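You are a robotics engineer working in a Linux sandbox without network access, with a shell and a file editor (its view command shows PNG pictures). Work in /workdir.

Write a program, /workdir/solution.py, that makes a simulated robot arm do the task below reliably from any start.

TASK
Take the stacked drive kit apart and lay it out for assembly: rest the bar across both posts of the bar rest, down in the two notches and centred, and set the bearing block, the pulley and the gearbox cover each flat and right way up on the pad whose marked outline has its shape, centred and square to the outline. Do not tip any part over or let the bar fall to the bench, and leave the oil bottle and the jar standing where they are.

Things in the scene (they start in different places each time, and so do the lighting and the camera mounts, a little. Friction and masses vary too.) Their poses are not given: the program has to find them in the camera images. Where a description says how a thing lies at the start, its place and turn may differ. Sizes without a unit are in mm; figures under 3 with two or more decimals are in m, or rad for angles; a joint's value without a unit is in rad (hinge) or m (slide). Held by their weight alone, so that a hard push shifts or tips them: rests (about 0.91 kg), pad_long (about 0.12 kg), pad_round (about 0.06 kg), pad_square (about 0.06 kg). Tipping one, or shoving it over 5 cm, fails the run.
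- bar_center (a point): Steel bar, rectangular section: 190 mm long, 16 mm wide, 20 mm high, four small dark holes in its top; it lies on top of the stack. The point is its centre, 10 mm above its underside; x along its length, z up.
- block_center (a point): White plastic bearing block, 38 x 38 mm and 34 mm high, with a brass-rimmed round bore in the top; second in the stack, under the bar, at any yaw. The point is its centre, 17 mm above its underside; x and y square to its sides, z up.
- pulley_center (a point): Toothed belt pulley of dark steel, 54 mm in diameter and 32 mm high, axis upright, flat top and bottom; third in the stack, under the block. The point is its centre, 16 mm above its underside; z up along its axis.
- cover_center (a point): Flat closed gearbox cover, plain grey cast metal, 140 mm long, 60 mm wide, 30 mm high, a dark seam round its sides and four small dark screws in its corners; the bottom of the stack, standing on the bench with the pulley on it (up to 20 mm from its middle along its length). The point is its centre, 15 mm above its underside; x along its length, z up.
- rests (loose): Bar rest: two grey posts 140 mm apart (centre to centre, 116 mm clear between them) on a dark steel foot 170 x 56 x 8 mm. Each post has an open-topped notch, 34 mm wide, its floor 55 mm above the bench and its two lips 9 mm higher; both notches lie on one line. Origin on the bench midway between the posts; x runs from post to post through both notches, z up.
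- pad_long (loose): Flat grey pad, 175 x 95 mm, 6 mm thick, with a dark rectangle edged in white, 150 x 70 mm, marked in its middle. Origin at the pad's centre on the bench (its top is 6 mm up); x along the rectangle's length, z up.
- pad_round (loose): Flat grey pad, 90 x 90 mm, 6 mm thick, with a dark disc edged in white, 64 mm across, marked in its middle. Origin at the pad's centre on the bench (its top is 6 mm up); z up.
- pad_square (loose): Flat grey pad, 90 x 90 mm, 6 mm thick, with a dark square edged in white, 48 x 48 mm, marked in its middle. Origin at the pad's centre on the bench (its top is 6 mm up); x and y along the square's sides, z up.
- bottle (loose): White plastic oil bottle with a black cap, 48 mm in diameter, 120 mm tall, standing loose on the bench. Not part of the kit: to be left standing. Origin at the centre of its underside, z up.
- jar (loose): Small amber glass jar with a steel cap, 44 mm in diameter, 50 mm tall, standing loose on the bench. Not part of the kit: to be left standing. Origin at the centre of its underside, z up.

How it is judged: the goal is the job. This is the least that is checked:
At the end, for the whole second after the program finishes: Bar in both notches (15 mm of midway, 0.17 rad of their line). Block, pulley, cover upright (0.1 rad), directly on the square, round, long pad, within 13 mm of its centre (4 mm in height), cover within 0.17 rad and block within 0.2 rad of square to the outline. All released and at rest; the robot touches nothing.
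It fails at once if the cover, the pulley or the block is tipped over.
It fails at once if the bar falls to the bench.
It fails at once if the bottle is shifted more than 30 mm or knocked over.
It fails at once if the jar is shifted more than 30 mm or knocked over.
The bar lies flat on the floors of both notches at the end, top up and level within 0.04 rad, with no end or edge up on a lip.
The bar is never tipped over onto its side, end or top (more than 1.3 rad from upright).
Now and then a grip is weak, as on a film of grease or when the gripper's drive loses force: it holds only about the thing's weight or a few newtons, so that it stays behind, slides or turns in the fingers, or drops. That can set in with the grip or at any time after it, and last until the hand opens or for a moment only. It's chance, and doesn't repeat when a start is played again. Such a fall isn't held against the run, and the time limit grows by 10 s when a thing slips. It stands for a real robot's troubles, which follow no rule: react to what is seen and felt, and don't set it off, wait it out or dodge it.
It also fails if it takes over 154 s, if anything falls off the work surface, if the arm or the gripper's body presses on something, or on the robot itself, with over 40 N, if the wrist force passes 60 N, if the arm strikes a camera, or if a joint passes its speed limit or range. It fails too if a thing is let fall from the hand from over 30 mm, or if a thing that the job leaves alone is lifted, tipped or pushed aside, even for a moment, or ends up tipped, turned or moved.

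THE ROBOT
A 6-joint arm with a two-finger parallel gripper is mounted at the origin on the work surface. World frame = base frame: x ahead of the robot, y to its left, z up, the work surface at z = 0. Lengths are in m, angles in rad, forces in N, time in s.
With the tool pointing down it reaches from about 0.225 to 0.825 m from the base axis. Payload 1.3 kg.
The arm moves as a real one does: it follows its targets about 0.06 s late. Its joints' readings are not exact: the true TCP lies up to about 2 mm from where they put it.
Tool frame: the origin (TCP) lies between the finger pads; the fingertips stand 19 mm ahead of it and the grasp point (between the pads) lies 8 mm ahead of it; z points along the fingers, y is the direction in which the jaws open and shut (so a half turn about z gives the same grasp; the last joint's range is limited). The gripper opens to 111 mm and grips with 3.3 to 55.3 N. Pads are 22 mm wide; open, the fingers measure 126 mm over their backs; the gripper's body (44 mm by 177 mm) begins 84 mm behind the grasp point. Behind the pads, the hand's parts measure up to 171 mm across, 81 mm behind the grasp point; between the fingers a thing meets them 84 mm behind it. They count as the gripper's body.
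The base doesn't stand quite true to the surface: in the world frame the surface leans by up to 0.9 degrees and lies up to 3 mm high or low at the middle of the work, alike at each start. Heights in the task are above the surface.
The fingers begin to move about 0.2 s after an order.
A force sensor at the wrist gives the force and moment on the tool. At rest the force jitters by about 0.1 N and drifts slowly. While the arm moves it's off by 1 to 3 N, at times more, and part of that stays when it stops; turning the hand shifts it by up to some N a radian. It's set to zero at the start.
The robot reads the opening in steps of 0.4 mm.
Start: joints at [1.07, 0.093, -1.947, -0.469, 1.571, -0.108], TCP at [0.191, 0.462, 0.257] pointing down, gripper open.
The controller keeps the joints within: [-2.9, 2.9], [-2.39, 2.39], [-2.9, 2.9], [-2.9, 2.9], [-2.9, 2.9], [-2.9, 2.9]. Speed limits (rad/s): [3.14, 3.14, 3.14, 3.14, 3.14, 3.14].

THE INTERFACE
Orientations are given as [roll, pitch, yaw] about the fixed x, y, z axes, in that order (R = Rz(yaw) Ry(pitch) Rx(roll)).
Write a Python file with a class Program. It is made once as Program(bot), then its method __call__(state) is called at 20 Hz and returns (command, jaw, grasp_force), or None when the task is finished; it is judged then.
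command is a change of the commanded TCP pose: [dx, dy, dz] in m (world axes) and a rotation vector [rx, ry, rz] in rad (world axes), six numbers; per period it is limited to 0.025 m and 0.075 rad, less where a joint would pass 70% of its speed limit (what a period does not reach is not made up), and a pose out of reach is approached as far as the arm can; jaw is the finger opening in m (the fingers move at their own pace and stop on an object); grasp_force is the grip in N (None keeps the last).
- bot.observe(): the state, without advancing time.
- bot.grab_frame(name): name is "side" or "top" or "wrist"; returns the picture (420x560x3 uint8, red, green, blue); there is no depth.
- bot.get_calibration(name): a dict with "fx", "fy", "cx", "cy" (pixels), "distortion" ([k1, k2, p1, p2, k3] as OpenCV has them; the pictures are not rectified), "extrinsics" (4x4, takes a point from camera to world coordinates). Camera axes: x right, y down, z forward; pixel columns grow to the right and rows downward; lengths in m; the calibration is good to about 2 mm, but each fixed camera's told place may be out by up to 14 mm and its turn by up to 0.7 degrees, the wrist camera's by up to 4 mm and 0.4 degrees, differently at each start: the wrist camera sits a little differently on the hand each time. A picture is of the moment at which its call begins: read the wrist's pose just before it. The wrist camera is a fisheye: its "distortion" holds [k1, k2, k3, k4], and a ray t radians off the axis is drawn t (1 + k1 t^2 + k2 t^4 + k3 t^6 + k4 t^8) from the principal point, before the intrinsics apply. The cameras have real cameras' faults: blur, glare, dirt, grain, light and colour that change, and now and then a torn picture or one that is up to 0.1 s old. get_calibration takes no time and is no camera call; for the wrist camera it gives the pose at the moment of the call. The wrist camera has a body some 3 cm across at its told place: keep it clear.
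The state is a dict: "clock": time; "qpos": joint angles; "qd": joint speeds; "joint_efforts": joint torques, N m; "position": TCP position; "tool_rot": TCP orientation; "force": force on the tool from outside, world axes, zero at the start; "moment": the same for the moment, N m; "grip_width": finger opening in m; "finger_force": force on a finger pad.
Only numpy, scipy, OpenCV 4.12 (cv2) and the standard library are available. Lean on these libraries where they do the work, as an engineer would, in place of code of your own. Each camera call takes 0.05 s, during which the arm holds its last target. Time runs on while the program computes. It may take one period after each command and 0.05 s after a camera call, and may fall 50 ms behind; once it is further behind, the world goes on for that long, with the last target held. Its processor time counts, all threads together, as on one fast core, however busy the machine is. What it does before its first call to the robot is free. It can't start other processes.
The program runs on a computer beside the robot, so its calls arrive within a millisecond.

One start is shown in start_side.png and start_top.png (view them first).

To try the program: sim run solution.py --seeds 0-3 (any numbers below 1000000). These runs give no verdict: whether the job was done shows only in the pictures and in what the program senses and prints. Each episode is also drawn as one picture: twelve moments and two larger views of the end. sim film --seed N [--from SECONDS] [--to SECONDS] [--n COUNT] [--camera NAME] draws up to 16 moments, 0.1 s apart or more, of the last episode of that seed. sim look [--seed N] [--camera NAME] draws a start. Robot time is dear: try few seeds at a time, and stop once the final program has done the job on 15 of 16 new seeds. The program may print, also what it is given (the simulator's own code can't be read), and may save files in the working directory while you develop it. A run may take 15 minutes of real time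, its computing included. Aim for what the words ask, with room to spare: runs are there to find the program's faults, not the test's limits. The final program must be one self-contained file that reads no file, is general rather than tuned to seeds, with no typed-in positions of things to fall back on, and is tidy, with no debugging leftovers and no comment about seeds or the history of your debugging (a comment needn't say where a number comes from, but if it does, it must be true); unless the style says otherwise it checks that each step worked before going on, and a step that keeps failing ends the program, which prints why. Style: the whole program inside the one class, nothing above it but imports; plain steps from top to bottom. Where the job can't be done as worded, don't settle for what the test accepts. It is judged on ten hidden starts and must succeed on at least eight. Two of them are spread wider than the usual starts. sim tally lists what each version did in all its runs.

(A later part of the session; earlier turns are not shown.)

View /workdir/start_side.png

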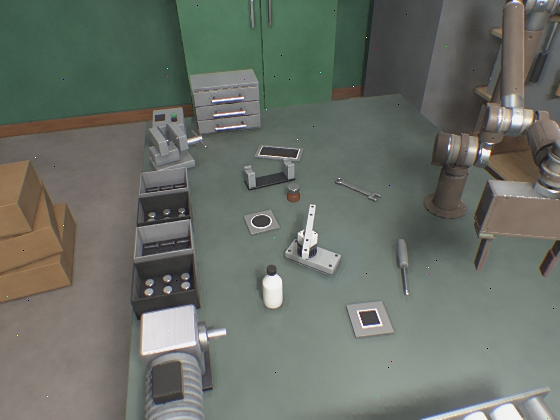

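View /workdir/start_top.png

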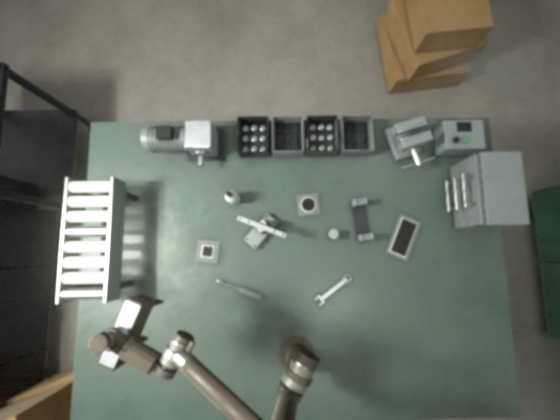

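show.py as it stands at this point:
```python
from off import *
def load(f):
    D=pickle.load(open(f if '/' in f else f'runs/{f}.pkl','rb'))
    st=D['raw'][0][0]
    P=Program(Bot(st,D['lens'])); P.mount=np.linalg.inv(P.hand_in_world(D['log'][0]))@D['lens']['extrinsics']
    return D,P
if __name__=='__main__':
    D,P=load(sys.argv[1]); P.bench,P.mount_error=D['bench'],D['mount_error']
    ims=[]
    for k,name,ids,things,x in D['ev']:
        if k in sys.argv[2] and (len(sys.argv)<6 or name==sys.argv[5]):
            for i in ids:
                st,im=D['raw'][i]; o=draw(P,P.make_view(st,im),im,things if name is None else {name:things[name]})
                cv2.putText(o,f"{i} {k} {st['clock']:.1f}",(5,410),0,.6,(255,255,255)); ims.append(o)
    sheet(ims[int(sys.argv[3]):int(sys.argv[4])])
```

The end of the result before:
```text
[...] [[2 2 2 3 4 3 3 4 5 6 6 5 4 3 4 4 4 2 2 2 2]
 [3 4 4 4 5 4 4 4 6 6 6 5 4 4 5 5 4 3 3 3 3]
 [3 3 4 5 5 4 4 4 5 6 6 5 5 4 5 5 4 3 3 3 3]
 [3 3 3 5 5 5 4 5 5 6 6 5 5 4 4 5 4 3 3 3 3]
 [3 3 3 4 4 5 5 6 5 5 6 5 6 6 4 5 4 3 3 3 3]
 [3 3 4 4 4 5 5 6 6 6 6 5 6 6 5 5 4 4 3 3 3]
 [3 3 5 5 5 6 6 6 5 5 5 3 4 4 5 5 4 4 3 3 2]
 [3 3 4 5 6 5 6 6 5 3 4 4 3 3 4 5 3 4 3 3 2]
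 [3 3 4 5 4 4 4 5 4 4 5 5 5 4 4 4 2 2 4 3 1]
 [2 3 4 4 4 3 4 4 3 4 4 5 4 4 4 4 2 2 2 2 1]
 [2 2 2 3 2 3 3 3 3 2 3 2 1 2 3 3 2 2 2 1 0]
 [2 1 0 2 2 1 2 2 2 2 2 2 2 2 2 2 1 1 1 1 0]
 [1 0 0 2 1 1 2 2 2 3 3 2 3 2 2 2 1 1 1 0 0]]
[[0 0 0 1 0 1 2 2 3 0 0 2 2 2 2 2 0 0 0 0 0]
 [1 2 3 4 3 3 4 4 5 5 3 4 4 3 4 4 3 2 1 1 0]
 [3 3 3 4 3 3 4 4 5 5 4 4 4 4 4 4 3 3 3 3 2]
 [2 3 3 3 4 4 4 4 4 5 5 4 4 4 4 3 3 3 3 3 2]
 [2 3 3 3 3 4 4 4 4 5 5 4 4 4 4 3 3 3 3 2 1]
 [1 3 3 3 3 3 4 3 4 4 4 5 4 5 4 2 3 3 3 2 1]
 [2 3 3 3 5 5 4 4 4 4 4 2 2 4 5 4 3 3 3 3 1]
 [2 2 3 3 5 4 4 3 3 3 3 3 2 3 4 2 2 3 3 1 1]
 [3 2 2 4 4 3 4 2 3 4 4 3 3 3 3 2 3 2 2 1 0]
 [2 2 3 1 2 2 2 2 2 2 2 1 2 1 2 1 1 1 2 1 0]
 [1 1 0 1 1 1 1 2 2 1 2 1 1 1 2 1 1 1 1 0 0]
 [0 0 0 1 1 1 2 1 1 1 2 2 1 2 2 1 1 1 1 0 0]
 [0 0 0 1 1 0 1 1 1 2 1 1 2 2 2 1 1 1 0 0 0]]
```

```bash
cd /workdir; cat > pts.py <<'E'
from show import *
import os
name=sys.argv[1]; rows=[]
for f in sorted(glob.glob('runs/*.pkl'),key=os.path.getmtime)[-5:]:
    D,P=load(f); P.bench,P.mount_error=D['bench'],D['mount_error']
    ev=[e for e in D['ev'] if e[0]=='scene']
    if not ev: continue
    P.things=ev[0][3]; ims=[]
    views=[P.make_view(*D['raw'][i]) for i in ev[0][2]]
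    print([ (p[:2].round(2),round(s,2)) for p,s in P.search(name,views,P.WORK_AREA,[0],.002)],{k[:6]:v[:2].round(2) for k,v in P.things.items()})
    for i,v in enumerate(views):
        C=P.bench_to_camera([v],P.bench,P.mount_error)[0]
        u=P.project(C,P.things[name][None,:3]+[0,0,.05])[0].astype(int)
        if 20<u[0]<540 and 20<u[1]<330:
            o=draw(P,v,D['raw'][i][1],{name:P.things[name]},z=2); o=cv2.copyMakeBorder(o,200,200,200,200,0); w=int(sys.argv[2])
            ims.append(o[2*u[1]+200-w:2*u[1]+200+w,2*u[0]+200-w:2*u[0]+200+w])
    rows+=(ims+[ims[0]*0]*5)[:5]
sheet(rows,5)
E
python3 pts.py rest 170; cp m.png m2.png; python3 pts.py bottle 120
```

View /workdir/m2.png

View /workdir/m.png

```text
[(array([0.66, 0.01]), np.float32(0.5)), (array([0.46, 0.35]), np.float32(0.48)), (array([0.44, 0.36]), np.float32(0.45))] {'long p': array([0.45, 0.35]), 'square': array([ 0.54, -0.2 ]), 'round ': array([0.6 , 0.21]), 'bar': array([0.41, 0.12]), 'rest': array([0.66, 0.02]), 'bottle': array([ 0.35, -0.31]), 'jar': array([ 0.55, -0.09]), 'block': array([0.41, 0.12]), 'pulley': array([0.41, 0.12]), 'cover': array([0.41, 0.14])}
[(array([0.5 , 0.37]), np.float32(0.53)), (array([0.66, 0.03]), np.float32(0.48)), (array([0.64, 0.04]), np.float32(0.48))] {'long p': array([0.65, 0.04]), 'square': array([ 0.58, -0.3 ]), 'round ': array([ 0.47, -0.05]), 'bar': array([ 0.42, -0.24]), 'rest': array([0.5 , 0.37]), 'bottle': array([0.36, 0.32]), 'jar': array([ 0.56, -0.12]), 'block': array([ 0.42, -0.24]), 'pulley': array([ 0.42, -0.24]), 'cover': array([ 0.42, -0.24])}
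[(array([0.64, 0.05]), np.float32(0.42)), (array([ 0.32, -0.3 ]), np.float32(0.41)), (array([0.66, 0.04]), np.float32(0.4))] {'long p': array([0.65, 0.05]), 'square': array([0.57, 0.23]), 'round ': array([0.45, 0.14]), 'bar': array([ 0.68, -0.17]), 'rest': array([ 0.32, -0.3 ]), 'bottle': array([0.45, 0.32]), 'jar': array([ 0.52, -0.1 ]), 'block': array([ 0.68, -0.17]), 'pulley': array([ 0.68, -0.17]), 'cover': array([ 0.69, -0.18])}
[(array([0.44, 0.1 ]), np.float32(0.52)), (array([0.53, 0.28]), np.float32(0.47)), (array([0.51, 0.29]), np.float32(0.44))] {'long p': array([0.52, 0.28]), 'square': array([ 0.52, -0.19]), 'round ': array([ 0.52, -0.19]), 'bar': array([0.6 , 0.14]), 'rest': array([0.44, 0.1 ]), 'bottle': array([ 0.43, -0.36]), 'jar': array([ 0.53, -0.08]), 'block': array([0.6 , 0.14]), 'pulley': array([0.6 , 0.14]), 'cover': array([0.62, 0.15])}
[(array([ 0.35, -0.31]), np.float32(0.48)), (array([ 0.8 , -0.24]), np.float32(0.36)), (array([0.42, 0.12]), np.float32(0.35))] {'long p': array([0.45, 0.35]), 'square': array([ 0.54, -0.2 ]), 'round ': array([0.6 , 0.21]), 'bar': array([0.41, 0.12]), 'rest': array([0.66, 0.02]), 'bottle': array([ 0.35, -0.31]), 'jar': array([ 0.55, -0.09]), 'block': array([0.41, 0.12]), 'pulley': array([0.41, 0.12]), 'cover': array([0.41, 0.14])}
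[(array([0.36, 0.32]), np.float32(0.37)), (array([ 0.8 , -0.24]), np.float32(0.35)), (array([ 0.8 , -0.15]), np.float32(0.3))] {'long p': array([0.65, 0.04]), 'square': array([ 0.58, -0.3 ]), 'round ': array([ 0.47, -0.05]), 'bar': array([ 0.42, -0.24]), 'rest': array([0.5 , 0.37]), 'bottle': array([0.36, 0.32]), 'jar': array([ 0.56, -0.12]), 'block': array([ 0.42, -0.24]), 'pulley': array([ 0.42, -0.24]), 'cover': array([ 0.42, -0.24])}
[(array([0.46, 0.32]), np.float32(0.56)), (array([0.75, 0.38]), np.float32(0.32)), (array([0.8 , 0.12]), np.float32(0.29))] {'long p': array([0.65, 0.05]), 'square': array([0.57, 0.23]), 'round ': array([0.45, 0.14]), 'bar': array([ 0.68, -0.17]), 'rest': array([ 0.32, -0.3 ]), 'bottle': array([0.45, 0.32]), 'jar': array([ 0.52, -0.1 ]), 'block': array([ 0.68, -0.17]), 'pulley': array([ 0.68, -0.17]), 'cover': array([ 0.69, -0.18])}
[(array([ 0.43, -0.36]), np.float32(0.62)), (array([0.6 , 0.15]), np.float32(0.32)), (array([ 0.8 , -0.25]), np.float32(0.33))] {'long p': array([0.52, 0.28]), 'square': array([ 0.52, -0.19]), 'round ': array([ 0.52, -0.19]), 'bar': array([0.6 , 0.14]), 'rest': array([0.44, 0.1 ]), 'bottle': array([ 0.43, -0.36]), 'jar': array([ 0.53, -0.08]), 'block': array([0.6 , 0.14]), 'pulley': array([0.6 , 0.14]), 'cover': array([0.62, 0.15])}
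```

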